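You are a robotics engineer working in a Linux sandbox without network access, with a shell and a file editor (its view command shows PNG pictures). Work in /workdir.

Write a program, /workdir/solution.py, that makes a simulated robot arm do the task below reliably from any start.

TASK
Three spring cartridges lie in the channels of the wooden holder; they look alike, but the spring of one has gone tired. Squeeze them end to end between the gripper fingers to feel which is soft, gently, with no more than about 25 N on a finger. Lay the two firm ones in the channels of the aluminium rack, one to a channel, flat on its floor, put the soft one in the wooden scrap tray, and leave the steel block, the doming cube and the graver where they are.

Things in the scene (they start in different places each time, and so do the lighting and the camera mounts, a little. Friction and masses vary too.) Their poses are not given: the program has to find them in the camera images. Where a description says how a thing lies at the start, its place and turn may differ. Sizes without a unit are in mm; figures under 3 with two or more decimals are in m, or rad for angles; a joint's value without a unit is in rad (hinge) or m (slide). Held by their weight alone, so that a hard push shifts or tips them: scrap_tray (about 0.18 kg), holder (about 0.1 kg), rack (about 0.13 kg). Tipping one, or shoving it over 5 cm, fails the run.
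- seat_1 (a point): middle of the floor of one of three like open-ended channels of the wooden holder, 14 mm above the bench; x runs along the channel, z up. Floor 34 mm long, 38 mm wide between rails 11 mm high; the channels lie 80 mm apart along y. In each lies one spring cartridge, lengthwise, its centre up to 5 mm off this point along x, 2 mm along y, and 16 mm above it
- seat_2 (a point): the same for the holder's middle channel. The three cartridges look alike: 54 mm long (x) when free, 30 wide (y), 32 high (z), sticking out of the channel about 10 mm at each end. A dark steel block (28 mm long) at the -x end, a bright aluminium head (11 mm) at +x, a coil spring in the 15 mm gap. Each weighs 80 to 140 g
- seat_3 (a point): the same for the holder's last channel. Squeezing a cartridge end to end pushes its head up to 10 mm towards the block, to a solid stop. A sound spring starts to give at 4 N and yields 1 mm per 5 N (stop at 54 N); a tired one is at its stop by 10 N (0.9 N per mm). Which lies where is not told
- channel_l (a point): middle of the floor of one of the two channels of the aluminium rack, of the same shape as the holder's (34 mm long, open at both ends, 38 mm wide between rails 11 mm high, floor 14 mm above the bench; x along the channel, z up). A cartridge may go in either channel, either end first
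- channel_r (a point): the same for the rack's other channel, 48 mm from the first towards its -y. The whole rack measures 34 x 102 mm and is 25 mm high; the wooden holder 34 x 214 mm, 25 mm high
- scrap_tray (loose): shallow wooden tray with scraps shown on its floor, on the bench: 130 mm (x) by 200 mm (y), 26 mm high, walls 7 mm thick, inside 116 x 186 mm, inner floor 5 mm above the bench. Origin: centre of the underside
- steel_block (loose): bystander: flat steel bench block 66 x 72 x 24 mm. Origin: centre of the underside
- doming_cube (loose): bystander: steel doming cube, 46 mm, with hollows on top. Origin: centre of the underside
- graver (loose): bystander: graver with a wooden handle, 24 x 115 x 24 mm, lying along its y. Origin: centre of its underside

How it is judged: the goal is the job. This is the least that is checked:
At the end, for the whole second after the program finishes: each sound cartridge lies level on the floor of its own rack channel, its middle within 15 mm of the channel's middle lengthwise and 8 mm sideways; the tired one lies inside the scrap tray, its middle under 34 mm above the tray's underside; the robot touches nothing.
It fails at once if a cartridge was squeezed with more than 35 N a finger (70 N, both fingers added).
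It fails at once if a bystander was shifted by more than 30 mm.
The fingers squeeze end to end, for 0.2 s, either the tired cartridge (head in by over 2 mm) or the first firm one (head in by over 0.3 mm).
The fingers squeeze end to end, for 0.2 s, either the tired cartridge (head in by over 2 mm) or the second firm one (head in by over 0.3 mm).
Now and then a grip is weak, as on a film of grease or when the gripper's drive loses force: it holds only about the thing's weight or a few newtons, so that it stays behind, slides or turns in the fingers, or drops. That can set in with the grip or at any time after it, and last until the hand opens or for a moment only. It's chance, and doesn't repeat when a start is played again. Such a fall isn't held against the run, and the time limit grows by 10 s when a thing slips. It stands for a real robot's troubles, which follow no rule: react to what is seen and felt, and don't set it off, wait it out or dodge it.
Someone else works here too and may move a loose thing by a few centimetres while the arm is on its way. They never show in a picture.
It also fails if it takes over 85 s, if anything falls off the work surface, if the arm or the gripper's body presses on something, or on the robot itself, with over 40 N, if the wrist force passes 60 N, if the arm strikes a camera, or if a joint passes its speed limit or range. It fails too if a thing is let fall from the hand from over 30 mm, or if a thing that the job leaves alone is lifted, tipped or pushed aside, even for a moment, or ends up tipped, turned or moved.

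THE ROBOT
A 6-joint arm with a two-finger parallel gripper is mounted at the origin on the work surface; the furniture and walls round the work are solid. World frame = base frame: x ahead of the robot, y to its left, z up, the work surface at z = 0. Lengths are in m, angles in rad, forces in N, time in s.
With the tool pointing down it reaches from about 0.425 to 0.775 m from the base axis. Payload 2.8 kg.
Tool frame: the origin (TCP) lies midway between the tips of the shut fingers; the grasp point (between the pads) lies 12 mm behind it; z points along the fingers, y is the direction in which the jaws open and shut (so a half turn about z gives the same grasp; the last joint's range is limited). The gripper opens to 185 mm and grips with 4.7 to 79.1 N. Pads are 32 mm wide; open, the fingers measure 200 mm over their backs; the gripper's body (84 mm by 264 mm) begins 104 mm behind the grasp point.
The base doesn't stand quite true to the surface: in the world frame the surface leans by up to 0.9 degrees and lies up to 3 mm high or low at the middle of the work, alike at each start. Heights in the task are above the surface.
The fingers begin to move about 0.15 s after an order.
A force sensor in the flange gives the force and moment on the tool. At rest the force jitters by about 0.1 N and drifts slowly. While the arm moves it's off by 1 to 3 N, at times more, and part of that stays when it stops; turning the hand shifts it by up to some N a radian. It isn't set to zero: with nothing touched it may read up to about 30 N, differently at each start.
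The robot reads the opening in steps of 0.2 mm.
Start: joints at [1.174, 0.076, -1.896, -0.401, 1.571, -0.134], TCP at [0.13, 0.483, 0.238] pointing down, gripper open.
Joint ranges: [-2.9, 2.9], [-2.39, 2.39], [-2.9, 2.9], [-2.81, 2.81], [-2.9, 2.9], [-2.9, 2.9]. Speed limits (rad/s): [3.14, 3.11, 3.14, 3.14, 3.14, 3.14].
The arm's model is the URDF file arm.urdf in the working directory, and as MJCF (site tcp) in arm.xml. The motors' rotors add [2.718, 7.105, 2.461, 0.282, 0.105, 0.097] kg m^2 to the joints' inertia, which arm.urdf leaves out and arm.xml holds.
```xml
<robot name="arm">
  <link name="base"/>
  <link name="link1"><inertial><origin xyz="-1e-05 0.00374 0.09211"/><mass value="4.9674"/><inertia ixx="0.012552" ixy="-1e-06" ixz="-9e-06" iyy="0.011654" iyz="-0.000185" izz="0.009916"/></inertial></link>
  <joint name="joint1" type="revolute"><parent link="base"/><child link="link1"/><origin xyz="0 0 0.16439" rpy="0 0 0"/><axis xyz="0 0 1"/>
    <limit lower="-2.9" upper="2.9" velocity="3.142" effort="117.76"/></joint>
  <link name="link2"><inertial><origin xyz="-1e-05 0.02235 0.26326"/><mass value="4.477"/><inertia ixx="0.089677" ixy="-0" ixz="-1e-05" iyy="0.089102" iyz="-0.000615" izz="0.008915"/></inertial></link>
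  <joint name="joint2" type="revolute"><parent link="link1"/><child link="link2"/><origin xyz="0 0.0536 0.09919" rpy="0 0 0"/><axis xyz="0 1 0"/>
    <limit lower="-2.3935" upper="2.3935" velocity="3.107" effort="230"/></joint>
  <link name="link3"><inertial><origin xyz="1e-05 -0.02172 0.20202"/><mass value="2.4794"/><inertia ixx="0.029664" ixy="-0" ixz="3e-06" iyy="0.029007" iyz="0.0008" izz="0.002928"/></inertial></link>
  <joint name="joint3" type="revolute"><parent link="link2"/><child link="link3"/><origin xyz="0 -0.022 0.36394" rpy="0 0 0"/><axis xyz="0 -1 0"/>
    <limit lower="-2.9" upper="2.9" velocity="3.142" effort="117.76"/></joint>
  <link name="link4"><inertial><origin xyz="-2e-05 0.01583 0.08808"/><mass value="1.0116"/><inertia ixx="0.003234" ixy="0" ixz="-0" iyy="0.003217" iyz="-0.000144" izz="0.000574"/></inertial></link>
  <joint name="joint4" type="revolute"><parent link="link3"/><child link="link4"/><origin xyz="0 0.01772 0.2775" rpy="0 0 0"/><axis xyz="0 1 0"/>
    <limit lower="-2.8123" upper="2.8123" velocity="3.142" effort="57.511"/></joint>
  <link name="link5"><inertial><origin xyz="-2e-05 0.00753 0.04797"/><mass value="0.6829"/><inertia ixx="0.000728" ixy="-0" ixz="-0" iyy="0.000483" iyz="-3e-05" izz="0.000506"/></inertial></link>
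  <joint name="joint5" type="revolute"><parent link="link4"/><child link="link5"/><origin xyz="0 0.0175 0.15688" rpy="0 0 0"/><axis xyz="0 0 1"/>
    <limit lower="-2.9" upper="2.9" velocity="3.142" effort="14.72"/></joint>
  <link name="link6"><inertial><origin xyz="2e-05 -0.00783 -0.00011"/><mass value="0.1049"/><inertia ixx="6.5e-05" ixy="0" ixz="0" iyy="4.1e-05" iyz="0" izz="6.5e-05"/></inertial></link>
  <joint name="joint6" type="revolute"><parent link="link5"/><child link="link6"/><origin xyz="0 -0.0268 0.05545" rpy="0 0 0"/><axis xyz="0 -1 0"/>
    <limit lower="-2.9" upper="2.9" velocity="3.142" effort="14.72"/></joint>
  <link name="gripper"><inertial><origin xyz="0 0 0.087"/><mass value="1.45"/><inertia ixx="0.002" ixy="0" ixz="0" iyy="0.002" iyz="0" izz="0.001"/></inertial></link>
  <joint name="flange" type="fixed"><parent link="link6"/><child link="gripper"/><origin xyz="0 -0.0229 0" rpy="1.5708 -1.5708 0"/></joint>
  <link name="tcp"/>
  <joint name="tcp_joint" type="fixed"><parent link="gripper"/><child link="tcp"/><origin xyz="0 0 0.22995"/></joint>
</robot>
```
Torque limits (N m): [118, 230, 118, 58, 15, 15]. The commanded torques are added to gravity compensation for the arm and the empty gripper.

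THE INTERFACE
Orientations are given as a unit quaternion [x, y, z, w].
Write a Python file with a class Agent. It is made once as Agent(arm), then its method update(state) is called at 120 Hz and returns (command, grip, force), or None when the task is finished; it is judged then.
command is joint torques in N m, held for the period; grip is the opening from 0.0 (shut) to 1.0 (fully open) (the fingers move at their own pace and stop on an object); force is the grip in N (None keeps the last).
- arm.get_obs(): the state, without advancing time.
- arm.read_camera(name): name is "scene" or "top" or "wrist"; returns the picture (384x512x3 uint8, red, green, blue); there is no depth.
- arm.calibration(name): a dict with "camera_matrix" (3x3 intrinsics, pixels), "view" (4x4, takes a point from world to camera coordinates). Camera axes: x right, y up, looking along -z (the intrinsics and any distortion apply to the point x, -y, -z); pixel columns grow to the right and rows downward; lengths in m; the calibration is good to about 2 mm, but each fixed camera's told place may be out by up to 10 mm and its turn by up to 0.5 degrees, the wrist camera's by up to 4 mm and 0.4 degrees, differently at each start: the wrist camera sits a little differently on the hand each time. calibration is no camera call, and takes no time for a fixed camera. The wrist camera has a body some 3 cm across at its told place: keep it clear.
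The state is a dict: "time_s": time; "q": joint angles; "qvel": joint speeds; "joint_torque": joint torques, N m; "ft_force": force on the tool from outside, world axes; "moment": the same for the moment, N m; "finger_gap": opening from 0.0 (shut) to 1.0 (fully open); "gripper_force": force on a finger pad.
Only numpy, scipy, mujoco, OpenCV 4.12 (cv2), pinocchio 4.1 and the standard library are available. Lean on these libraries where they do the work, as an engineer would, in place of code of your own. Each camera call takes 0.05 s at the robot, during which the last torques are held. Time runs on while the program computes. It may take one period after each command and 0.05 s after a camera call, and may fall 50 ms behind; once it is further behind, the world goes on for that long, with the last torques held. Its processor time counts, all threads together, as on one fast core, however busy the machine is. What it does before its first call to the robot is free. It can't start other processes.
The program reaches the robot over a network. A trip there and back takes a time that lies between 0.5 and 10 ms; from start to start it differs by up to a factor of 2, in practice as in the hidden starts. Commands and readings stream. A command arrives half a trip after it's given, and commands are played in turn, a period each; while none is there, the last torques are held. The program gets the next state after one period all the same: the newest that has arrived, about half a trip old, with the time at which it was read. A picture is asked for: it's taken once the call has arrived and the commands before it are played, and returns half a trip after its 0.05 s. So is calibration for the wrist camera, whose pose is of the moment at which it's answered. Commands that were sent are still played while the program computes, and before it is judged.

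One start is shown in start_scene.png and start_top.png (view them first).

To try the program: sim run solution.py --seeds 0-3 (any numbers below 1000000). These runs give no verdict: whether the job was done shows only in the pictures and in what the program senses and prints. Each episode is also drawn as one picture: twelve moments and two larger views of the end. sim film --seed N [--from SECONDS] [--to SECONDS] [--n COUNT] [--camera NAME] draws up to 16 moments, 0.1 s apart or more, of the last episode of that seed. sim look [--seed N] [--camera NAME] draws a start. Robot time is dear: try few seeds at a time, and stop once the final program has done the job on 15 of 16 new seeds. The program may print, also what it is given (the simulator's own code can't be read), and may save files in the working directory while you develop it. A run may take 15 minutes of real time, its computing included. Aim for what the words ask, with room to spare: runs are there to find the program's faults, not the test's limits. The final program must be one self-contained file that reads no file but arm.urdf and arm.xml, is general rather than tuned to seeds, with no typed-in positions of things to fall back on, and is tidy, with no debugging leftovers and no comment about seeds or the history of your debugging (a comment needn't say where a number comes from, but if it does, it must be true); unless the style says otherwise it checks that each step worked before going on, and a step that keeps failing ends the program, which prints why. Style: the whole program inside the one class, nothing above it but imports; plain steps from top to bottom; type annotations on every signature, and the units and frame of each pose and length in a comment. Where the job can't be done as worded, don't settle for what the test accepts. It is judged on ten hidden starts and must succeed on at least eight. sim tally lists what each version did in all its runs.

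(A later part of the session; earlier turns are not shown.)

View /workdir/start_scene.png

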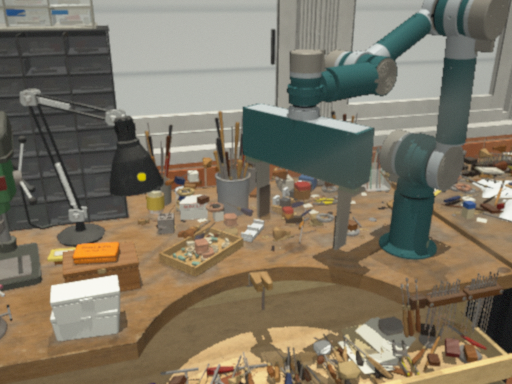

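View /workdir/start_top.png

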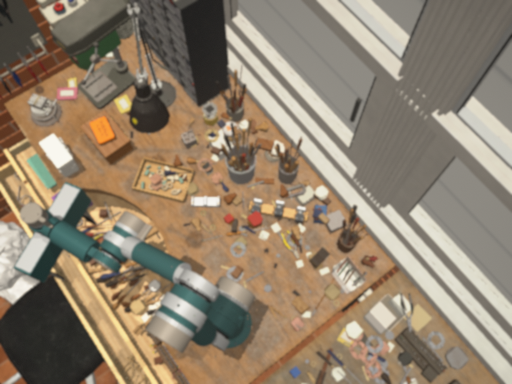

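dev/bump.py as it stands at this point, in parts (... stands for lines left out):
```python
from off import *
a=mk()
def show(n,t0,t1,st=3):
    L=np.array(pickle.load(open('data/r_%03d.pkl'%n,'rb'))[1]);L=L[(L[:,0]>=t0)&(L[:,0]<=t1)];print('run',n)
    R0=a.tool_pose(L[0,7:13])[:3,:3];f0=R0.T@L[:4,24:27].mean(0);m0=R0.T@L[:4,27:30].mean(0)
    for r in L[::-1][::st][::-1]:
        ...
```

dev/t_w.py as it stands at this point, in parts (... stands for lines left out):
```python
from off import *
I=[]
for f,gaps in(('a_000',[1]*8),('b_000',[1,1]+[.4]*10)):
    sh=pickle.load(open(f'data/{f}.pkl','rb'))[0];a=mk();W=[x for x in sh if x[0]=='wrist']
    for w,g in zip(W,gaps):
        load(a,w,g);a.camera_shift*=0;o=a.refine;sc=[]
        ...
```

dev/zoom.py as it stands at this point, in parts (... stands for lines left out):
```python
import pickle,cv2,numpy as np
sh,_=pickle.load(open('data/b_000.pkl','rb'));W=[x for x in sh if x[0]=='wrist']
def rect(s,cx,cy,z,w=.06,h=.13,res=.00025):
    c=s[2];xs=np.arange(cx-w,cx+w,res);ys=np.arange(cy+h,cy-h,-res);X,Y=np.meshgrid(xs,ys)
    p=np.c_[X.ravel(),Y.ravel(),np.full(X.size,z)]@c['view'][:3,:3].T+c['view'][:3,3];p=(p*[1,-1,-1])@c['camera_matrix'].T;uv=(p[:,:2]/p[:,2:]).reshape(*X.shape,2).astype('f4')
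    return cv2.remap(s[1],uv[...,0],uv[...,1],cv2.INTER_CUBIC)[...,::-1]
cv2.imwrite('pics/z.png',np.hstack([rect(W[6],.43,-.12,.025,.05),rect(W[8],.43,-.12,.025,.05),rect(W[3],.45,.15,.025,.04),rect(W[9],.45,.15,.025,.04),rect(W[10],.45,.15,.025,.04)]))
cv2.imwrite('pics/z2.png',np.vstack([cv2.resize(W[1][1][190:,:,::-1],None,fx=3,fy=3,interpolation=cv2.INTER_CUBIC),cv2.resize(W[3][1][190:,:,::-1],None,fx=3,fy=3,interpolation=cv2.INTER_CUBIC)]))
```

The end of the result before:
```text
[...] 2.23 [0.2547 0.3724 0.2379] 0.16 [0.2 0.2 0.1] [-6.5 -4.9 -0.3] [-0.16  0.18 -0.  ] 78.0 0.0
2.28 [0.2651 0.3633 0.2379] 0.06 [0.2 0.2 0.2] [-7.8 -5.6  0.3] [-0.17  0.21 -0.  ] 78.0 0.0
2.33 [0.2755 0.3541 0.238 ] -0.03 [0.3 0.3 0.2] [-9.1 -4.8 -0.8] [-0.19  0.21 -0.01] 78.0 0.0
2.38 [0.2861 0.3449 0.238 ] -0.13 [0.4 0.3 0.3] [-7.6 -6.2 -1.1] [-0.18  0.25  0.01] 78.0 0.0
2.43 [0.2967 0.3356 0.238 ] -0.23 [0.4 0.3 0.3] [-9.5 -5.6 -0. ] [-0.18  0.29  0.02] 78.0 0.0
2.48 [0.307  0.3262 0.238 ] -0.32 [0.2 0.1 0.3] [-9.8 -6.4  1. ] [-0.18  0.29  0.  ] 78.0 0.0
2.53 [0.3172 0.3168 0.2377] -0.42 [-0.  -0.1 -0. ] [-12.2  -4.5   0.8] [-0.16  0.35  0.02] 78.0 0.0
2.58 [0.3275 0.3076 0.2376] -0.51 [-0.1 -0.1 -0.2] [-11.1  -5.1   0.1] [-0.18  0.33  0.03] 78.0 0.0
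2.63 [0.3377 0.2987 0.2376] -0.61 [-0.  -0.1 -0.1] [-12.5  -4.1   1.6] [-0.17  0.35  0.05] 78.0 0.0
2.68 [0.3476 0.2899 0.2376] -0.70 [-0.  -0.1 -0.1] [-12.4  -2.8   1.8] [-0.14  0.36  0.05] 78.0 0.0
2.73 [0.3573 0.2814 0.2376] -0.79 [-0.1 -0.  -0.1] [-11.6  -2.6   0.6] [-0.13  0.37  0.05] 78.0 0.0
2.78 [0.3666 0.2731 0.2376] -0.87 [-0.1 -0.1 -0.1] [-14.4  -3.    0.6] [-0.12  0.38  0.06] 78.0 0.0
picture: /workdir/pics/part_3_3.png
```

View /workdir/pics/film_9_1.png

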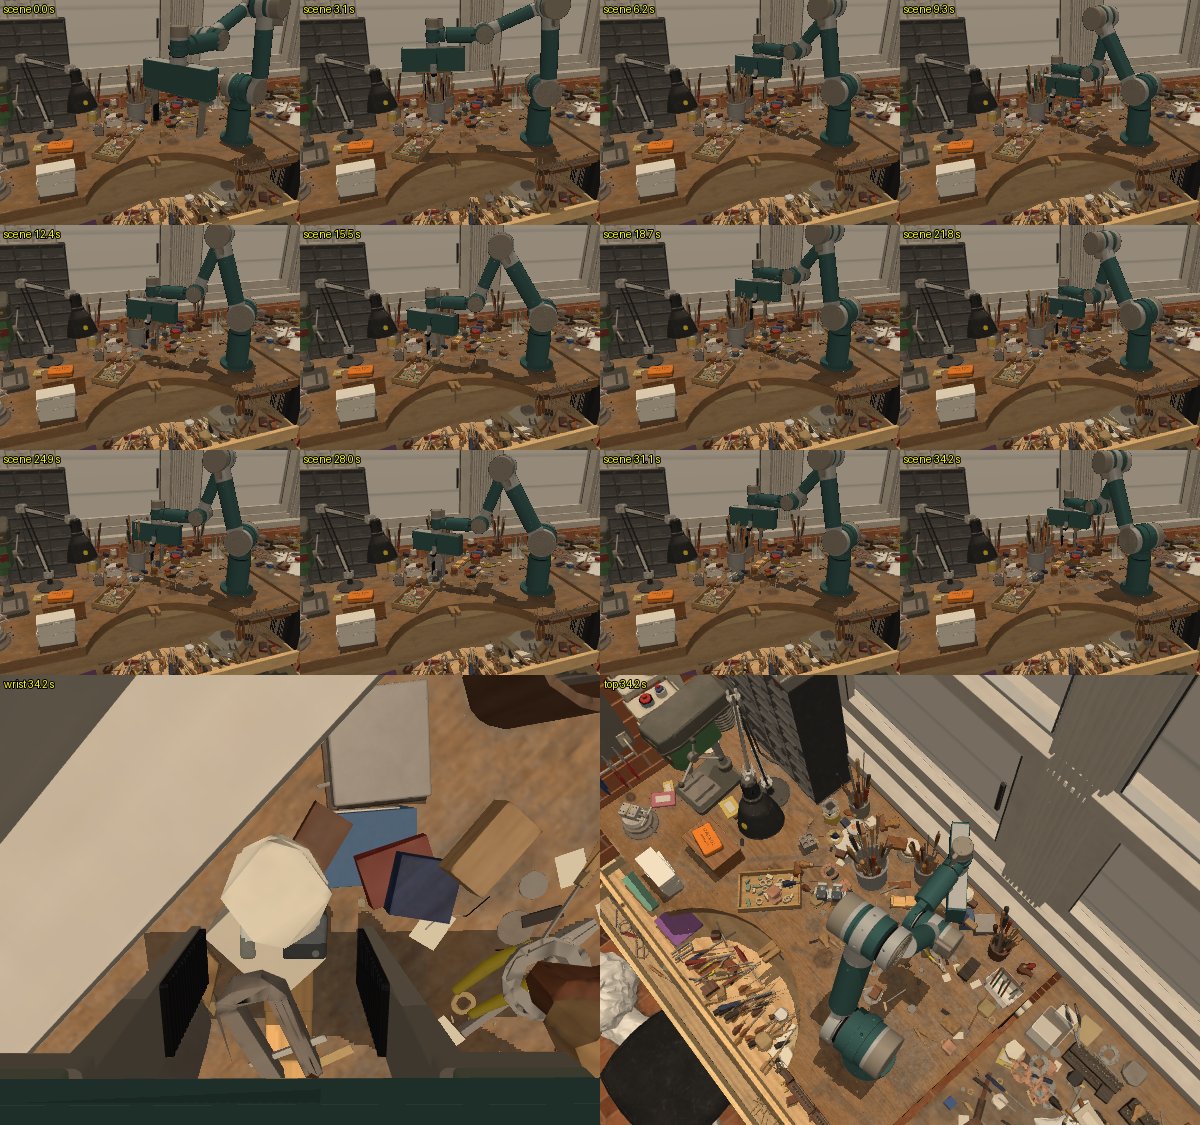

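```bash
cd /workdir; cat > dev/wall.py <<'E'
from off import *
a=mk();V=[]
for n in range(4):
    for w in pickle.load(open('data/r_%03d.pkl'%n,'rb'))[0]:
        if w[0]=='wrist' and w[3][1,3]<0:
            load(a,w);a.camera_fix=w[6];V.append((run(a.look('wrist')),w[1]))
for f,ks in(('a_000',(4,5,6,7)),('b_000',(9,10))):
    sh=pickle.load(open(f'data/{f}.pkl','rb'))[0]
    for k in ks:load(a,sh[k],1 if f[0]=='a' else .4);a.camera_fix=np.eye(4);V.append((run(a.look('wrist')),sh[k][1]))
B=pickle.load(open('data/b_000.pkl','rb'))[0]
for k in (0,1):load(a,B[k],1);V.append((run(a.look(B[k][0])),B[k][1]))
def sweep(ang,V,ts):
    n=np.array([np.cos(ang),np.sin(ang)]);t=np.array([-n[1],n[0]]);ds=np.arange(-.12,.16,.001);zs=np.arange(.36,-.02,-.001);out=[]
    D,Z=np.meshgrid(ds,zs)
    for v,im in V:
        acc=0;cnt=0;g=im.astype('f4');g[v.hidden>0]=np.nan
        for tt in ts:
            P=np.dstack([.565+D*n[0]+tt*t[0],-.235+D*n[1]+tt*t[1],Z]);x=cv2.remap(g,a.project(v,np.eye(4),P),None,1,borderValue=(np.nan,)*4);x[Z>v.eye[2,3]-.03]=np.nan
            acc=acc+np.nan_to_num(x);cnt=cnt+np.isfinite(x)
        out.append(np.where(cnt>3,acc/np.maximum(cnt,1),np.nan))
    return out
O=sweep(-np.pi/4,V[:-2],np.arange(-.14,.1,.006))+sweep(-np.pi/4,V[-2:],np.arange(-.4,-.1,.006))
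E=[np.nan_to_num(np.hypot(cv2.Sobel(o.mean(2),6,1,0),cv2.Sobel(o.mean(2),6,0,1))) for o in O]
im=np.dstack([np.clip(E[-1]*3,0,255),np.clip(np.max(E[:-2],0)*2,0,255)*.8,np.clip(E[-2]*5,0,255)]).astype('u1')
m=np.nan_to_num(np.nanmedian(O[:-2],0))[...,::-1].astype('u1')
I=[]
for x in (im,m):
    x=cv2.resize(x,None,fx=3,fy=3)
    for d in range(0,280,20):cv2.line(x,(d*3,0),(d*3,1200),(90,90,90));cv2.putText(x,str(d-120),(d*3,15),0,.5,(255,255,255))
    for z in range(0,380,20):cv2.line(x,(0,z*3),(900,z*3),(90,90,90));cv2.putText(x,str(360-z),(0,z*3),0,.5,(255,255,255))
    I.append(x)
tile(I,2)
tile([im[...,::-1] for v,im in V if v.eye[1,3]<-.19 or v.eye[0,3]>.49][:9],3,'pics/z2.png')
E
python dev/wall.py 2>/dev/null
```

View /workdir/pics/z.png

View /workdir/pics/z2.png

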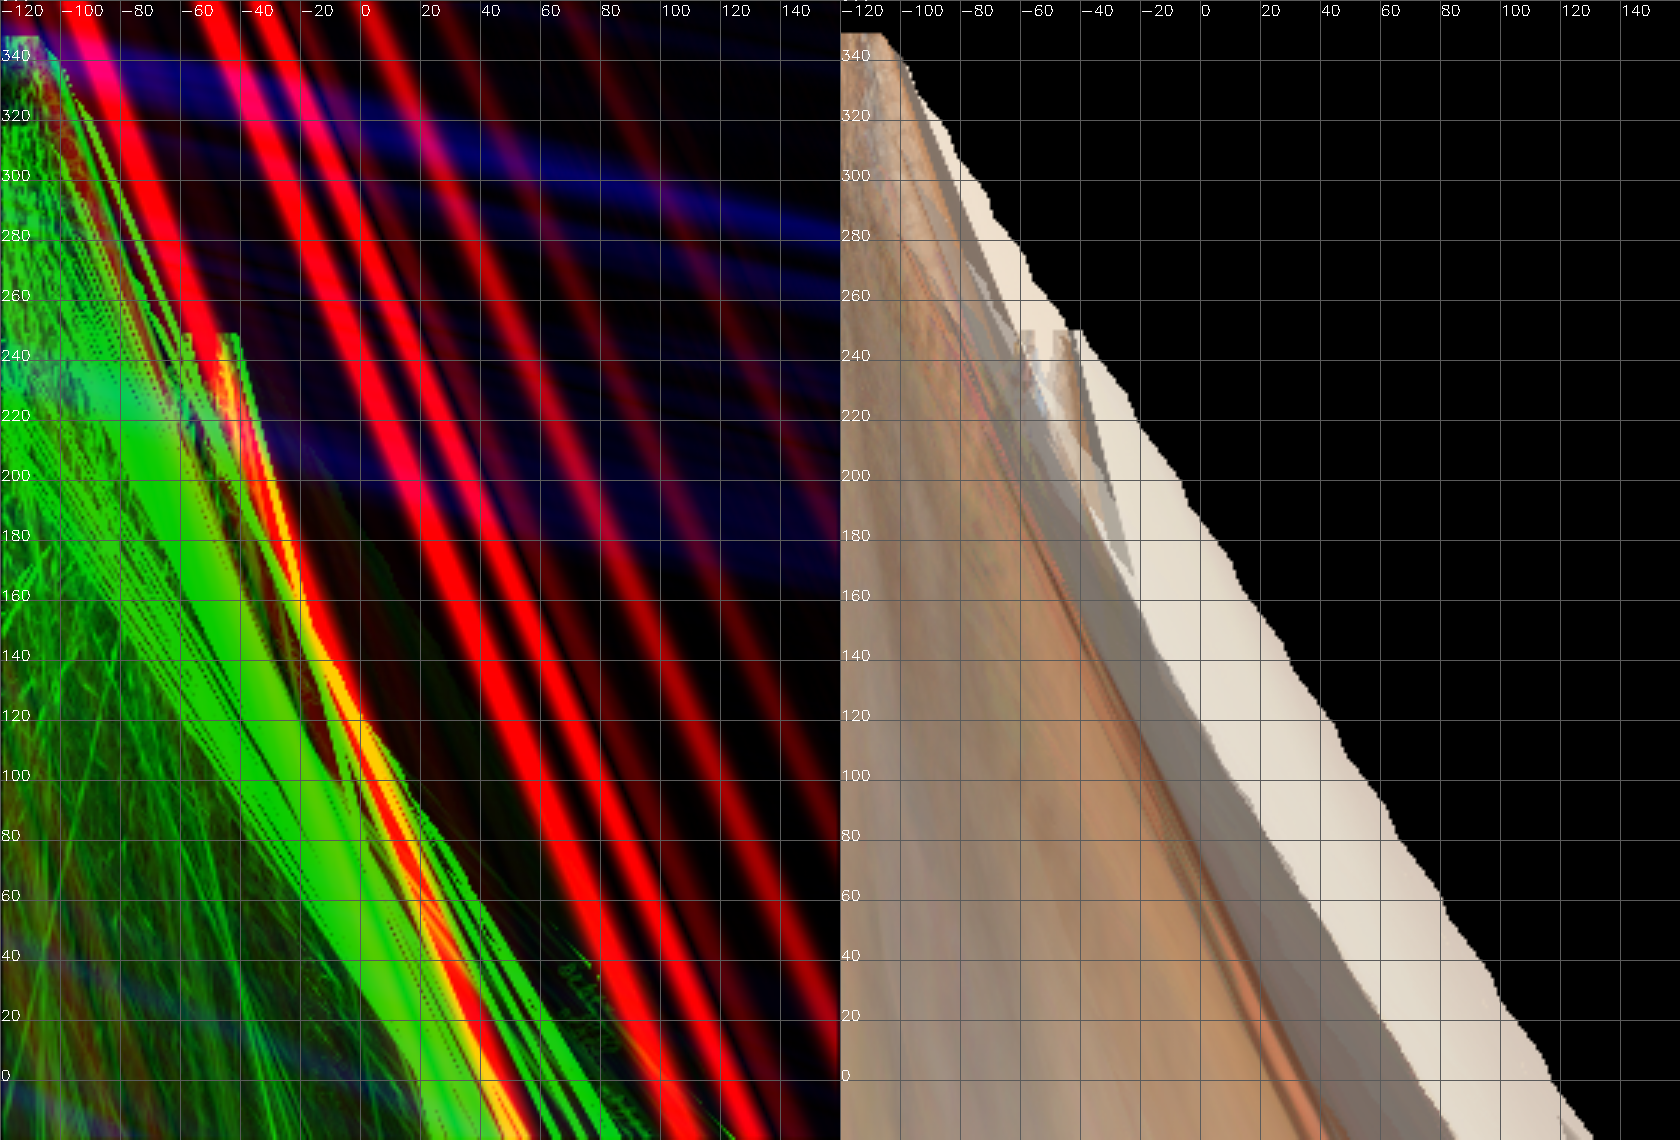

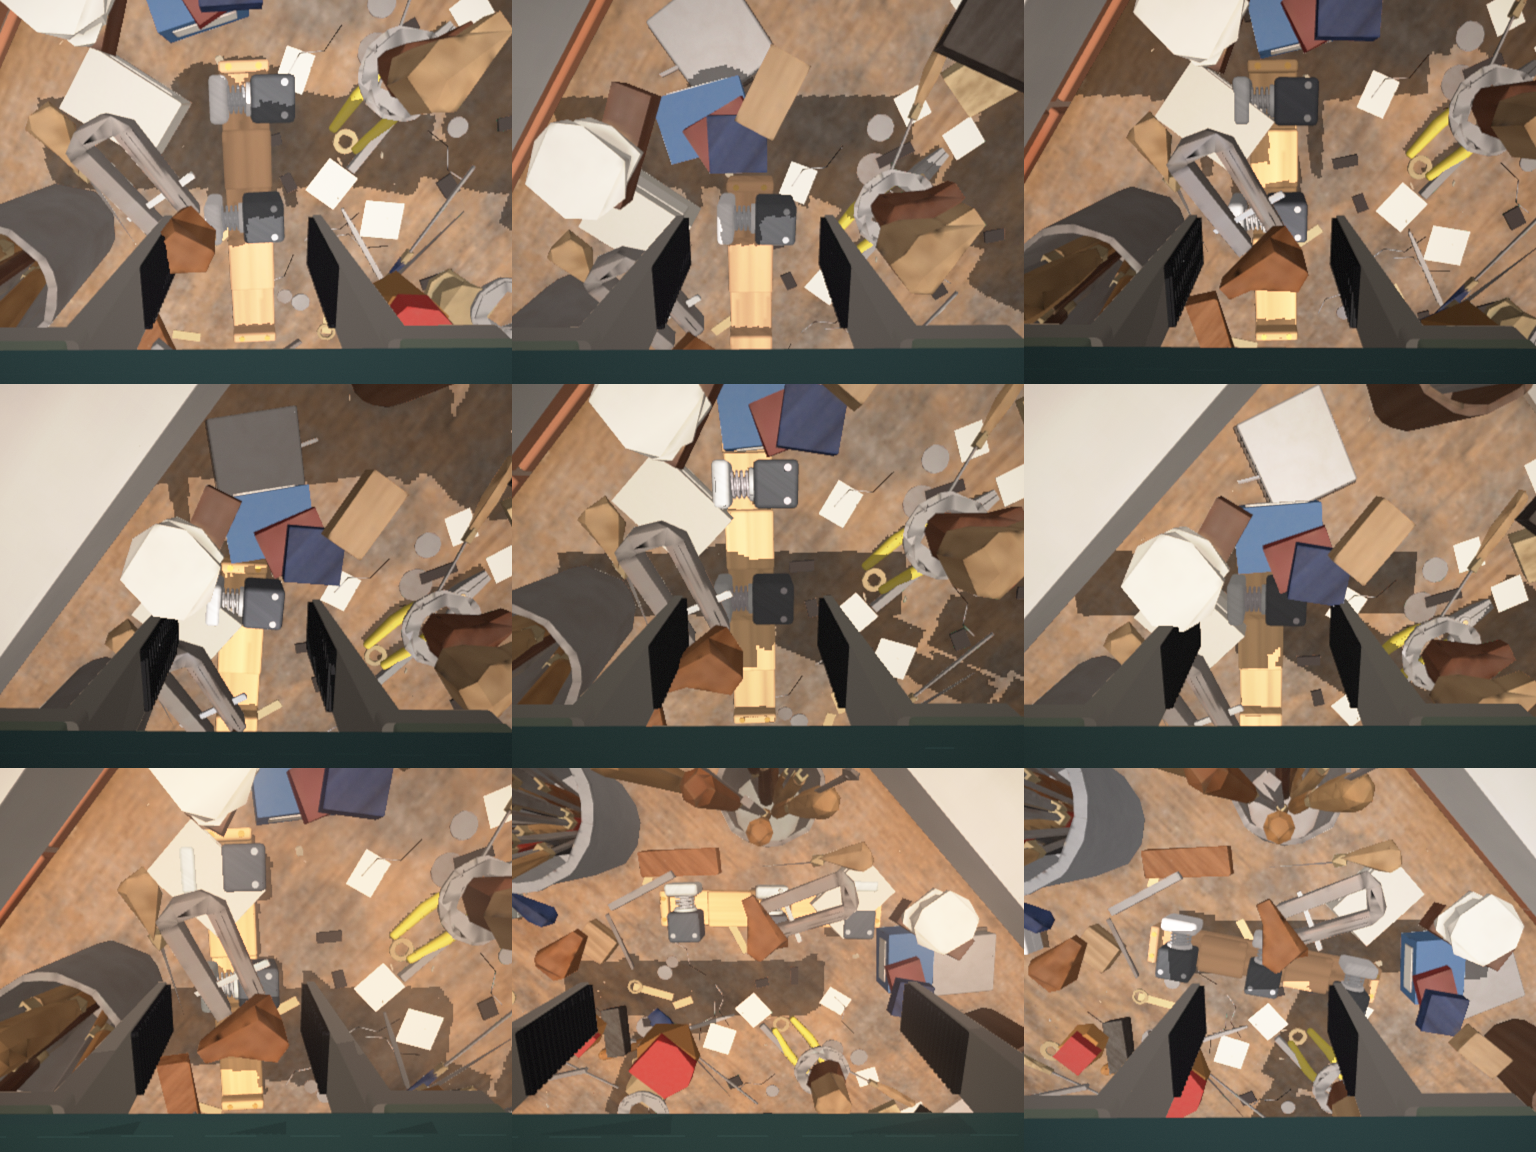

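```bash
cd /workdir; cat > dev/e3.py <<'E'
from ed import *
rep('''    A "hand" is [x, y, z, yaw, tilt]: the TCP in the world frame, the heading of the tool's
    x axis about world z, and the turn about the jaw axis away from pointing straight down.
''','''    A "hand" is [x, y, z, yaw, tilt, lean]: the TCP in the world frame, the heading of the
    tool's x axis about world z, and its turns away from pointing straight down, about the
    jaw axis (tilt) and about the tool's x axis (lean).
''')
rep("    TIP_DEPTH = 0.007  # m, the fingertips go this far below a cartridge's centre\n",
"    TIP_DEPTHS = (0.007, -0.005)  # m past a cartridge's centre: best and least for the fingertips\n")
rep("    USUAL_YAW =","""    # The sill and the frame of the window, which runs diagonally behind the holder: steps
    # that begin where x - y has the first value (m) and are as high as the second (m).
    WINDOW_STEPS = ((0.775, 0.146), (0.850, 0.197))
    USUAL_YAW =""")
rep("self.heading(tool), 0.0]  # hand reference","self.heading(tool), 0.0, 0.0]  # hand reference")
rep('''        self.holding = False

        self.camera_fix''','''        self.free_force = np.array(self.state["ft_force"], float)  # N, world: reading if untouched
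        self.in_hand: Optional[np.ndarray] = None  # pose of the held cartridge in the tool frame
        self.last_seen = np.eye(4)  # pose at which the cartridge being sorted was last known

        self.camera_fix''')
rep("        yield from self.confirm_rack(rack_guesses)\n","        yield from self.confirm_rack(rack_guesses)\n")
rep('''        self.poses: dict[str, np.ndarray] = {}  # of holder, rack and tray
''','''        self.poses: dict[str, np.ndarray] = {}  # of holder, rack and tray
        self.seen_closely: set[str] = set()  # those of them that the wrist camera has located
''')
fn('sort_cartridge','''
    def sort_cartridge(self, seat: float) -> Generator[None, None, None]:
        """Tests the cartridge at `seat` (m, holder y) and puts it where it belongs."""
        cartridge = yield from self.find_in_holder(seat)
        del self.contents["holder"][seat]
        goal = None
        for _ in range(self.TRIES):
            try:
                yield from self.grip(cartridge)
                goal = "tray" if (yield from self.squeeze_is_soft()) else "rack"
                if len(self.contents[goal]) == (1 if goal == "tray" else 2):
                    raise self.Failure(f"one cartridge too many feels right for the {goal}")
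                yield from self.carry_to(goal)
                yield from self.lay_down(goal)
                yield from self.check_laid(goal)
                return
            except self.Retry as reason:
                print(f"Trying again: {reason}")
            yield from self.let_go()
            cartridge, seen = yield from self.find_again()
            if seen and goal is not None and self.register(cartridge, goal):
                return
        raise self.Failure(f"a cartridge was not in its place after {self.TRIES} tries")
''')
rep('''            _, (self.poses["rack"], score) = self.best_fits(view, "rack")
            if score > 0.35:
                return
''','''            _, (self.poses["rack"], score) = self.best_fits(view, "rack")
            if score > 0.35:
                self.seen_closely.add("rack")
                return
''')
rep('''self.viewpoint(self.poses["rack"], self.CLEAR_Z))''','''self.viewpoint(self.poses["rack"], 0.06, self.CLEAR_Z))''')
fn('inspect_holder','''
    def inspect_holder(self) -> Generator[None, None, SimpleNamespace]:
        """Locates the holder with the empty hand's camera over it; returns the view."""
        yield from self.travel(self.viewpoint(self.poses["holder"], 0.03, self.CLEAR_Z))
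        view = yield from self.look("wrist")
        if self.locate(view, "holder"):
            # The cartridges lie anyhow along their channels: only the wood tells x and the turn.
            wood = self.shape("holder")
            wood[wood[:, 6] != self.PALE_WOOD, 6] = self.IGNORED
            limits = [0.006, 0, 0, 0, 0, 0.08]
            self.poses["holder"], _ = self.refine([view], wood, self.poses["holder"], limits, (3, 1.5))
        return view
''')
fn('find_in_holder','''
    def find_in_holder(self, seat: float) -> Generator[None, None, np.ndarray]:
        """Brings the hand over the cartridge at `seat` (m, holder y); returns its pose."""
        for _ in range(2):
            views = [(yield from self.inspect_holder())]
            nominal = self.poses["holder"] @ self.pose(0, seat, self.CHANNEL_FLOOR + self.HALF_HEIGHT)
            yield from self.travel(self.at_height(self.grasp_for(nominal), self.CARRY_Z))
            views.append((yield from self.look("wrist")))
            if not self.seems_moved(views[-1], "holder"):
                break
        limits = [0.007, 0.003, 0, 0, 0, 0.02]
        seen, score = self.refine(views, self.cartridge_shape(), nominal, limits, (4, 2, 1.2))
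        return seen if score > 0.2 else nominal  # clutter can hide it
''')
fn('reach_around','''
    def grip(self, cartridge: np.ndarray) -> Generator[None, None, None]:
        """Lowers the fingers on both ends of the cartridge at that pose and closes lightly."""
        self.last_seen = cartridge
        grasp = self.grasp_for(cartridge)
        top = cartridge[2, 3] + self.HALF_HEIGHT  # m, world
        yield from self.travel(self.at_height(grasp, top + 0.009 + 0.04 * abs(grasp[5])))
        if (yield from self.lower(grasp[2], 0.035)):
            if self.hand[2] > top - 0.008:
                raise self.Retry("the hand met something above the cartridge")
            yield from self.move([self.at_height(self.hand, self.hand[2] + 0.001)])

        self.grip_order = self.LIGHT_GRIP
        while self.gap_order > self.FREE_LENGTH - 2 * self.TRAVEL:
            self.gap_order -= 0.06 * self.PERIOD
            yield
        self.gap_order = 0.0
        yield from self.wait_for_fingers()
        if not self.has_cartridge():
            raise self.Retry("the fingers did not close on the ends of a cartridge")

        # Just off its floor, the cartridge is free to turn square with the pads.
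        local = np.linalg.inv(self.hand_pose(self.hand)) @ cartridge
        yield from self.move([self.at_height(self.hand, self.hand[2] + 0.002 + 0.02 * abs(grasp[5]))])
        roll = np.arctan2(local[0, 2], -local[2, 2])
        self.in_hand = self.held_pose(local[0, 3], local[2, 3], roll, local[1, 0])
''')
fn('squeeze_is_soft','''
    def squeeze_is_soft(self) -> Generator[None, None, bool]:
        """Presses the gripped cartridge and tells by the length left whether it is tired."""
        for self.grip_order in np.linspace(self.LIGHT_GRIP, self.TEST_GRIP, 24):
            yield
        yield from self.wait_for_fingers()
        readings = []
        for _ in range(36):
            readings.append((self.gap(), self.state["gripper_force"]))
            yield
        self.check_hold()
        lengths, forces = np.transpose(readings)  # m, N
        if forces.min() < 0.7 * self.TEST_GRIP:
            raise self.Retry(f"the grip held only {forces.min():.1f} N, too little for the test")
        # At the test force a sound spring gives 3 mm and a tired one all its 10 mm.
        soft = self.FREE_LENGTH - lengths.mean() > 0.65 * self.TRAVEL
        print(f"Squeezed to {1000 * lengths.mean():.1f} mm by {forces.mean():.1f} N: {'tired' if soft else 'firm'}")
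        return soft
''')
fn('carry_to','''
    def carry_to(self, goal: str) -> Generator[None, None, None]:
        """Carries the cartridge low along the lane to where the camera sees its goal."""
        y, z = self.hand[1], self.CARRY_Z  # m, world
        path = [self.at_height(self.hand, z)]
        if y < self.LANE_END_Y:
            path.append(np.array([self.LANE_X, y, z, self.USUAL_YAW, 0, 0]))
            path.append(np.array([self.LANE_X, self.LANE_END_Y, z, self.USUAL_YAW, 0, 0]))
        if goal == "rack" or y < self.LANE_END_Y:
            before_rack = self.pose(-0.055, 0, 0) @ self.poses["rack"]
            path.append(self.viewpoint(before_rack, 0.055 if goal == "rack" else 0.02, z))
        if goal == "tray":
            path.append(self.hand_over(self.tray_place(), z))
        yield from self.move(path)
''')
fn('lay_down','''
    def lay_down(self, goal: str) -> Generator[None, None, None]:
        """Lowers the cartridge until it is felt to rest on its goal's floor, and lets go."""
        for attempt in range(self.TRIES):
            view = yield from self.look("wrist")
            self.measure_in_hand(view)
            self.locate(view, goal)
            place = self.tray_place() if goal == "tray" else self.rack_place()
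            hand = self.hand_for(place)
            yield from self.move([self.at_height(hand, self.CARRY_Z)])
            view = yield from self.look("wrist")
            if attempt > 0 or not self.seems_moved(view, goal):
                clear = self.BENCH_Z + self.RAIL_TOP + self.HALF_HEIGHT + 0.007  # m, world z of its centre
                yield from self.move([self.at_height(hand, hand[2] + clear - place[2, 3])])
                touched = yield from self.lower(hand[2] - 0.008, 0.02)
                if touched and self.hand[2] < hand[2] + 0.006:
                    self.last_seen = self.hand_pose(hand) @ self.in_hand
                    yield from self.release()
                    return
                print(f"The cartridge did not meet the {goal}'s floor where it should")
            yield from self.carry_to(goal)
        raise self.Failure(f"a cartridge would not go down into the {goal}")
''')
rep('''        self.holding = False
        self.gap_order''','''        self.in_hand = None
        self.gap_order''')
fn('check_laid','''
    def check_laid(self, goal: str) -> Generator[None, None, None]:
        """Lifts the hand off and looks whether the cartridge stayed where it was laid."""
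        yield from self.move([self.at_height(self.hand, self.CARRY_Z + 0.02)])
        view = yield from self.look("wrist")
        limits = [0.015, 0.012, 0, 0, 0, 0.2]
        seen, score = self.refine([view], self.cartridge_shape(), self.last_seen, limits, (5, 2.5, 1.2))
        if score > 0.4:  # if clutter hides it, the touch has to do
            self.last_seen = seen
        if not self.register(self.last_seen, goal):
            raise self.Retry(f"the cartridge does not lie right in the {goal}")

    def let_go(self) -> Generator[None, None, None]:
        """Opens the hand after a mishap, first setting down whatever is still in it."""
        carried, self.in_hand = self.in_hand is not None, None
        yield from self.wait_for_fingers()
        if carried and self.gap() > 0.01 and self.hand[2] > self.last_grasp_z + 0.012:
            yield from self.lower(self.BENCH_Z + 0.005, 0.03)
            self.last_seen = self.pose(*self.hand[:3], self.heading(self.last_seen))
        yield from self.release()
''')
fn('find_again','''
    def find_again(self) -> Generator[None, None, tuple[np.ndarray, bool]]:
        """Looks for a lost cartridge from two sides of where it was last known.

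        Returns its pose and True, or, if clutter hides it, the pose to feel at and False.
        """
        x, y = self.last_seen[:2, 3]  # m, world
        near_x = min(x, self.LANE_X) if y > 0.18 else x  # m, world: keeps off the lamp
        views = []
        for dx, dy in ((-0.06, 0.09), (0.0, 0.04)):
            yield from self.travel(np.array([near_x + dx, y + dy, self.CLEAR_Z, self.USUAL_YAW, 0, 0]))
            views.append((yield from self.look("wrist")))

        boxes, fits = self.cartridge_shape(), []
        others = [self.poses[name] @ local for name in self.contents for local in self.contents[name].values()]
        for view, floor in zip(views, (0.0, self.CHANNEL_FLOOR)):
            centre = self.pose(x, y, self.BENCH_Z + floor + self.HALF_HEIGHT)
            for guess in self.search(view, boxes, centre, (0.11, 0.13), np.arange(32) * np.pi / 16, 0.0025, 7):
                pose, score = self.refine(views, boxes, guess, [0.008, 0.008, 0.025, 0, 0, 0.25], (4, 1.5))
                if all(np.linalg.norm((pose - other)[:2, 3]) > 0.025 for other in others):
                    fits.append((pose, score, score - 1.2 * np.hypot(pose[0, 3] - x, pose[1, 3] - y)))
        pose, score, merit = max(fits, key=lambda fit: fit[2], default=(None, 0.0, 0.0))
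        if merit < 0.27:
            in_the_air = self.last_seen[2, 3] > self.RAIL_TOP + self.HALF_HEIGHT
            below = self.pose(x, y, self.BENCH_Z + self.HALF_HEIGHT, self.heading(self.last_seen))
            return (below if in_the_air else self.last_seen), False

        # It may lie aslant, on a rail or a rim.
        limits = [0.005, 0.005, 0.008, 0.5, 0.5, 0.1]
        slants = [self.refine(views, boxes, pose @ self.rolled(roll), limits, (3, 1.5)) for roll in (-0.4, 0, 0.4)]
        slanted, slanted_score = max(slants, key=lambda fit: fit[1])
        return (slanted if slanted_score > 1.08 * score else pose), True
''')
rep('''        x, y, z = local[:3, 3]  # m, goal's frame
''','''        x, y, z = local[:3, 3]  # m, goal's frame
        level = np.abs(local[2, 1:3]).max() > np.cos(0.12)
''')
rep("abs(y) < 0.075 and z < 0.028","abs(y) < 0.075 and z < 0.027")
rep("                and abs(local[0, 0]) > np.cos(0.15)\n","                and abs(local[0, 0]) > np.cos(0.15)\n                and level\n")
rep("self.USUAL_YAW))], 0.0])","self.USUAL_YAW))], 0.0, 0.0])")
fn('viewpoint','''
    def viewpoint(self, thing: np.ndarray, offset: float, z: float) -> np.ndarray:
        """Hand at height z (m, world) with a pose `offset` m to its camera's side."""
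        hand = self.hand_over(thing, z)
        hand[:2] -= offset * np.array([np.cos(hand[3]), np.sin(hand[3])])
        return hand

    @staticmethod
    def at_height(hand: np.ndarray, z: float) -> np.ndarray:
        """The same hand with its TCP at height z (m, world)."""
        return np.r_[hand[:2], z, hand[3:]]

    def grasp_for(self, cartridge: np.ndarray) -> np.ndarray:
        """Hand for gripping the cartridge at that pose end to end.

        Near the window it grips higher up, and if need be leans, to keep its body clear.
        """
        hand = self.hand_over(cartridge, cartridge[2, 3])
        axis = cartridge[:3, 0] * np.sign(cartridge[:3, 0] @ self.hand_pose(hand)[:3, 1])
        best, least = self.TIP_DEPTHS
        for extra in sorted(np.linspace(-0.4, 0.4, 41), key=abs):
            hand[5] = extra - np.arcsin(axis[2])
            along_fingers = self.hand_pose(hand)[:3, 2]
            for depth in np.arange(best, least + abs(extra) * self.FREE_LENGTH / 2 - 1e-4, -0.001):
                hand[:3] = cartridge[:3, 3] + depth * along_fingers
                if self.clears_window(hand):
                    return hand
        raise self.Failure("a cartridge lies too near the window for the gripper")

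    def clears_window(self, hand: np.ndarray) -> bool:
        """Whether the underside of the gripper's body stays 3 mm above the window's steps."""
        grid = np.meshgrid(np.linspace(-0.042, 0.042, 15), np.linspace(-0.132, 0.132, 45), -0.116, 1.0)  # m, tool
        x, y, z, _ = self.hand_pose(hand) @ np.reshape(grid, (4, -1))
        return all(np.all(z[x - y > edge] > top + 0.003) for edge, top in self.WINDOW_STEPS)

    def held_pose(self, side: float, depth: float, roll: float, head: float) -> np.ndarray:
        """Pose in the tool frame of a cartridge that lies square between the pads.

        Its centre is `side` m along the tool's x and `depth` m along its z, it is turned by
        `roll` rad about the jaw axis, and the sign of `head` tells which way its head points.
        """
        turn = np.eye(4)
        turn[:3, :3] = Rotation.from_euler("YXZ", [-roll, np.pi, -np.sign(head) * np.pi / 2]).as_matrix()
        return self.pose(side, 0, depth) @ turn
''')
fn('hand_for','''
    def hand_for(self, place: np.ndarray) -> np.ndarray:
        """Hand that brings the held cartridge level to the pose `place`."""
        hand = self.hand_over(place, place[2, 3])
        roll = np.arctan2(self.in_hand[0, 2], -self.in_hand[2, 2])
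        hand[4] = np.clip((roll + np.pi / 4) % (np.pi / 2) - np.pi / 4, -0.4, 0.4)  # any side will do
        hand[:3] -= self.hand_pose(hand)[:3, :3] @ self.in_hand[:3, 3]
        return hand
''')
# vision
rep('''    def look(self, camera: str, mask_hand: bool = True)''','''    def look(self, camera: str)''')
rep('self.look("wrist", mask_hand=False)','self.look("wrist")')
rep('''        yield from self.wait(0.15)
''','''        yield from self.wait(0.15)
        self.check_hold()
''')
rep('''        if camera == "wrist" and mask_hand:
            self.mask_fingers(view)
        return view
''','''        return self.without_hand(view) if camera == "wrist" else view
''')
rep('''            hidden=np.zeros(picture.shape[:2], np.uint8),
''','''            hidden=np.zeros(picture.shape[:2], np.uint8),  # pixels to be left out
''')
fn('mask_fingers','''
    def without_hand(self, view: SimpleNamespace) -> SimpleNamespace:
        """A wrist view less the pixels of the gripper and its load; `whole` keeps them all."""
        half = self.gap() / 2  # m
        finger = [(x, half + y, z) for x in (-0.017, 0.017) for y, z in ((0, 0), (0.009, 0), (0, -0.11), (0.03, -0.11))]
        parts = [(view.tool, np.array(finger) * [1, side, 1]) for side in (-1, 1)]  # (pose, corners in m)
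        if self.in_hand is not None:
            corners = itertools.product((-half, half), (-0.018, 0.018), (-0.018, 0.018))
            parts.append((view.tool @ self.in_hand, np.array(list(corners))))
        hidden = view.hidden.copy()
        hidden[320:] = 1  # the gripper's body fills these rows
        for pose, corners in parts:
            cv2.fillConvexPoly(hidden, cv2.convexHull(self.project(view, pose, corners).round().astype(np.int32)), 1)
        return SimpleNamespace(**{**vars(view), "hidden": hidden, "blurred": {}, "whole": view})
''')
rep("self.refine([view], pads,","self.refine([view.whole], pads,")
rep('''                points += list(edge)
''','''                rounding = self.EDGE_RADIUS[int(box[6])] * (np.abs(normal).sum() - 1)
                points += list(edge - rounding * normal)
''')
rep('''        rays = (points + 0.0005 * normals - eye)''','''        rays = (points + 0.0015 * normals - eye)''')
rep("    IGNORED = -1","    EDGE_RADIUS = (0.002, 0.0025, 0.001, 0.001, 0.0)  # m, of parts made of each of them\n    IGNORED = -1")
fn('best_fits','''
    def best_fits(self, view: SimpleNamespace, name: str) -> tuple[float, tuple[np.ndarray, float]]:
        """The score of a thing at its known pose, and its best pose and score within 6 cm."""
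        boxes, known = self.shape(name), self.poses[name]
        near = self.refine([view], boxes, known, [0.0015, 0.0015, 0, 0, 0, 0.015], (1.2,))
        guesses = self.search(view, boxes, known, (0.06, 0.06), np.linspace(-0.4, 0.4, 17), 0.0025)
        fits = [self.refine([view], boxes, guess, [0.005, 0.005, 0, 0, 0, 0.05], (2.5, 1.2)) for guess in guesses]
        return near[1], max([near, *fits], key=lambda fit: fit[1])
''')
rep("EDGE_RADIUS[int(box[6])]","EDGE_RADIUS[int(box[6])]")
fn('locate','''
    def locate(self, view: SimpleNamespace, name: str) -> bool:
        """Finds the holder, the rack or the tray in a wrist view; True if its pose is new.

        A pose from an earlier close look stands unless another fits clearly better.
        """
        known_score, (pose, score) = self.best_fits(view, name)
        if score < 0.1:
            raise self.Failure(f"the wrist camera does not find the {name}")
        if name in self.seen_closely and score < 1.2 * known_score:
            return False
        self.poses[name] = pose
        self.seen_closely.add(name)
        return True
''')
fn('has_moved','''
    def seems_moved(self, view: SimpleNamespace, name: str) -> bool:
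        """Whether a last, partial view before going down shows a thing off its known pose."""
        known_score, (_, score) = self.best_fits(view, name)
        moved = score > 1.4 * known_score + 0.04
        if moved:
            print(f"The {name} seems to have been moved")
        return moved
''')
fn('pose_in_hand','''
    def measure_in_hand(self, view: SimpleNamespace) -> None:
        """Updates the held cartridge's pose in the tool frame: it may have slid or turned."""
        boxes, views, gripped = self.cartridge_shape(self.gap()), [view.whole], view.tool @ self.in_hand
        pose, score = self.refine(views, boxes, gripped, [0, 0.005, 0, 0, 0, 0], (3, 1.2))
        slips = []
        for slide, roll in itertools.product((0.0, -0.01), (-0.5, 0.0, 0.5)):
            start = self.pose(0, 0, slide) @ gripped @ self.rolled(roll)
            slips.append(self.refine(views, boxes, start, [0, 0.008, 0.008, 0.35, 0, 0], (4, 2, 1.2)))
        slipped, slipped_score = max(slips, key=lambda fit: fit[1])
        if slipped_score > 1.2 * score:
            print("The cartridge has shifted in the fingers")
            pose = slipped
        self.in_hand = np.linalg.inv(view.tool) @ pose
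''')
# motion
rep('''np.r_[self.hand[:2], height, self.hand[3:]], np.r_[target[:2], height, target[3:]], target])''','''self.at_height(self.hand, height), self.at_height(target, height), target])''')
rep("distance < 0.012 and","distance < 0.02 and")
fn('move','''
    def move(self, path: Sequence[np.ndarray]) -> Generator[None, None, None]:
        """Moves through a list of hands in minimum-jerk legs that overlap to round the corners."""
        start, legs = self.hand, np.diff([self.hand, *path], axis=0)
        legs = legs[np.abs(legs).max(axis=1) > 1e-4]
        if len(legs) == 0:
            return
        length, turn = np.linalg.norm(legs[:, :3], axis=1), np.abs(legs[:, 3:]).max(axis=1)
        durations = 0.15 + np.maximum((1.9 if self.in_hand is None else 2.2) * np.sqrt(length), 0.9 * np.sqrt(turn), 0.9 * turn)
        begins = np.r_[0, np.cumsum(durations[:-1] - 0.35 * np.minimum(durations[:-1], durations[1:]))]
        clock, pace = 0.0, 1.0
        while clock < begins[-1] + durations[-1] and pace > 0:
            if self.in_hand is not None and (pace < 1 or not self.track_load()):
                pace -= self.PERIOD / 0.2  # the cartridge is gone: brake along the path
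            clock += pace * self.PERIOD
            share = np.clip((clock - begins) / durations, 0, 1)
            self.follow(start + (10 * share**3 - 15 * share**4 + 6 * share**5) @ legs)
            yield
            # The sensor's offset creeps as the arm moves; only a quick change is a contact.
            change = self.state["ft_force"] - self.free_force
            self.free_force += change * self.PERIOD / 0.15
            if clock > 0.25 and np.linalg.norm(change) > self.BUMP_FORCE:
                self.halt()
                raise self.Retry("the hand bumped into something")
        self.q_speed, self.q_accel = np.zeros((2, 6))
        self.check_hold()
''')
rep("np.maximum((1.9 if self.in_hand is None else 2.2) * np.sqrt(length), 0.9 * np.sqrt(turn), 0.9 * turn)","np.maximum((1.9 if self.in_hand is None else 2.2) * np.sqrt(length), 0.9 * turn + 0.3 * np.sqrt(turn))")
fn('lower','''
    def lower(self, z: float, speed: float) -> Generator[None, None, bool]:
        """Lowers the TCP at `speed` (m/s) to z (m, world); True if a touch stopped it first."""
        yield from self.wait(0.1)
        self.free_force = np.array(self.state["ft_force"], float)
        touched, pace = False, 0.0
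        while self.hand[2] > z and not touched and (self.in_hand is None or self.track_load()):
            pace = min(1.0, pace + self.PERIOD / 0.1)
            self.follow(self.at_height(self.hand, self.hand[2] - pace * speed * self.PERIOD))
            yield
            touched = self.state["ft_force"][2] - self.free_force[2] > self.TOUCH_FORCE
        if touched:
            self.halt()
        self.q_speed, self.q_accel = np.zeros((2, 6))
        self.check_hold()
        return touched
''')
fn('check_hold','''
    def track_load(self) -> bool:
        """Whether the carried cartridge is still in the fingers; notes where, while it is."""
        if self.has_cartridge():
            self.last_seen = self.hand_pose(self.hand) @ self.in_hand
        return self.has_cartridge()

    def check_hold(self) -> None:
        if self.in_hand is not None and not self.has_cartridge():
            raise self.Retry("the cartridge slipped out of the fingers")
''')
import ed,re
t=ed.s;a=t.index("    def wrist_force(");b=t.index("    # ---",a);ed.s=t[:a]+t[b:]
rep('[np.pi, hand[4]]','[np.pi + hand[5], hand[4]]')
rep('''    @staticmethod
    def heading(''','''    @staticmethod
    def rolled(angle: float) -> np.ndarray:
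        """Pose that is a turn by `angle` (rad) about x."""
        cos, sin = np.cos(angle), np.sin(angle)
        return np.array([[1.0, 0, 0, 0], [0, cos, -sin, 0], [0, sin, cos, 0], [0, 0, 0, 1]])

    @staticmethod
    def heading(''')
rep("except self.Failure as reason","except (self.Failure, self.Retry) as reason")
rep(" and self.hand[2] > self.last_grasp_z + 0.012:"," and self.hand[2] > self.BENCH_Z + self.RAIL_TOP + self.HALF_HEIGHT:")
E
python dev/e3.py
python - <<'E'
s=open('/workdir/dev/wrap.py').read()
s=s.replace("camera,mask_hand=True","camera").replace("camera,mask_hand","camera").replace("s.holding));v.k=len(s.shots)-1","s.in_hand,s.last_seen));v.k=len(s.shots)-1\n        if camera=='wrist':v.whole.k=v.k").replace("r[0][1],S","r[0],S").replace("or s.holding","or s.in_hand is not None")
a=s.index("    def pose_in_hand");b=s.index("    def lower")
s=s[:a]+'''    def measure_in_hand(s,v):
        e=s.in_hand;super().measure_in_hand(v);r=s.in_hand;s.p('#%d'%v.k,'inhand',(e[:3,3]*1e3).round(1),(r[:3,3]*1e3).round(1),'roll %.2f'%np.arctan2(r[0,2],-r[2,2]),'%.2f %.2f'%(s.fits[-7][3],max(f[3] for f in s.fits[-6:])))
    def find_in_holder(s,seat):
        r=yield from super().find_in_holder(seat);g=s.grasp_for(r);s.p('cart',S(r),'local',S(np.linalg.inv(s.poses['holder'])@r),'%.2f'%s.fits[-1][3],'z %.4f lean %.2f'%(g[2],g[5]));return r
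    def find_again(s):
        n=len(s.fits);s.p('lost at',S(s.last_seen));r=yield from super().find_again();s.p('found',S(r[0]),r[0][2,:3].round(2),r[1],sorted([round(f[3],2) for f in s.fits[n:]])[::-1]);return r
'''+s[b:]
open('/workdir/dev/wrap.py','w').write(s)
E
cat > dev/t_h.py <<'E'
from off import *
a=mk()
for head in(1,-1):
    H=a.held_pose(.001,-.007,.2,head);print(H[1,0],np.arctan2(H[0,2],-H[2,2]));a.in_hand=H;pl=a.pose(.45,.1,.03,.1);print(a.hand_pose(a.hand_for(pl))@H)
for s_ in (.58,.62,.66,.68,.69,.70,.72,.74):
    try:t=time.time();print(s_,a.grasp_for(a.pose(s_-.22,-.22,.0285)),time.time()-t)
    except a.Failure:print(s_,'no')
for n in range(4):
  for k,w in enumerate(pickle.load(open('data/r_%03d.pkl'%n,'rb'))[0]):
    if not w[9]:continue
    load(a,w);a.camera_fix=w[6];a.in_hand=None;v=run(a.look('wrist')).whole;b=a.cartridge_shape(a.gap());g=v.tool@a.held_pose(0,-.007,0,-1);g2=v.tool@a.held_pose(0,-.007,0,1)
    g=max((g,g2),key=lambda g:a.refine([v],b,g,[0,.005,0,0,0,0],(3,1.2))[1])
    for lim in ([0,.007,0,0,0,0],[0,.007,.015,0,0,0],[0,.007,.015,.5,0,0]):
        p,sc=a.refine([v],b,g,lim,(4,2,1.2));r=np.linalg.inv(v.tool)@p;print(k,(r[:3,3]*1e3).round(1),'%.2f %.2f'%(np.arctan2(r[0,2],-r[2,2]),sc),end=' | ')
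    print()
    if n==0 and k==10:cv2.imwrite('pics/z.png',draw(a,v,w[1],[(b,a.refine([v],b,g,[0,.007,0,0,0,0],(4,2,1.2))[0])],8)[1500:2400,1400:2600])
E
OMP_NUM_THREADS=1 python dev/t_h.py
```

View /workdir/pics/z.png

```text
Traceback (most recent call last):
  File "/workdir/dev/t_h.py", line 2, in <module>
    a=mk()
  File "/workdir/dev/off.py", line 13, in mk
    def mk():return Agent(Arm())
                    ~~~~~^^^^^^^
  File "/workdir/solution.py", line 78, in __init__
    self.free_force = np.array(self.state["ft_force"], float)  # N, world: reading if untouched
                               ~~~~~~~~~~^^^^^^^^^^^^
KeyError: 'ft_force'
```

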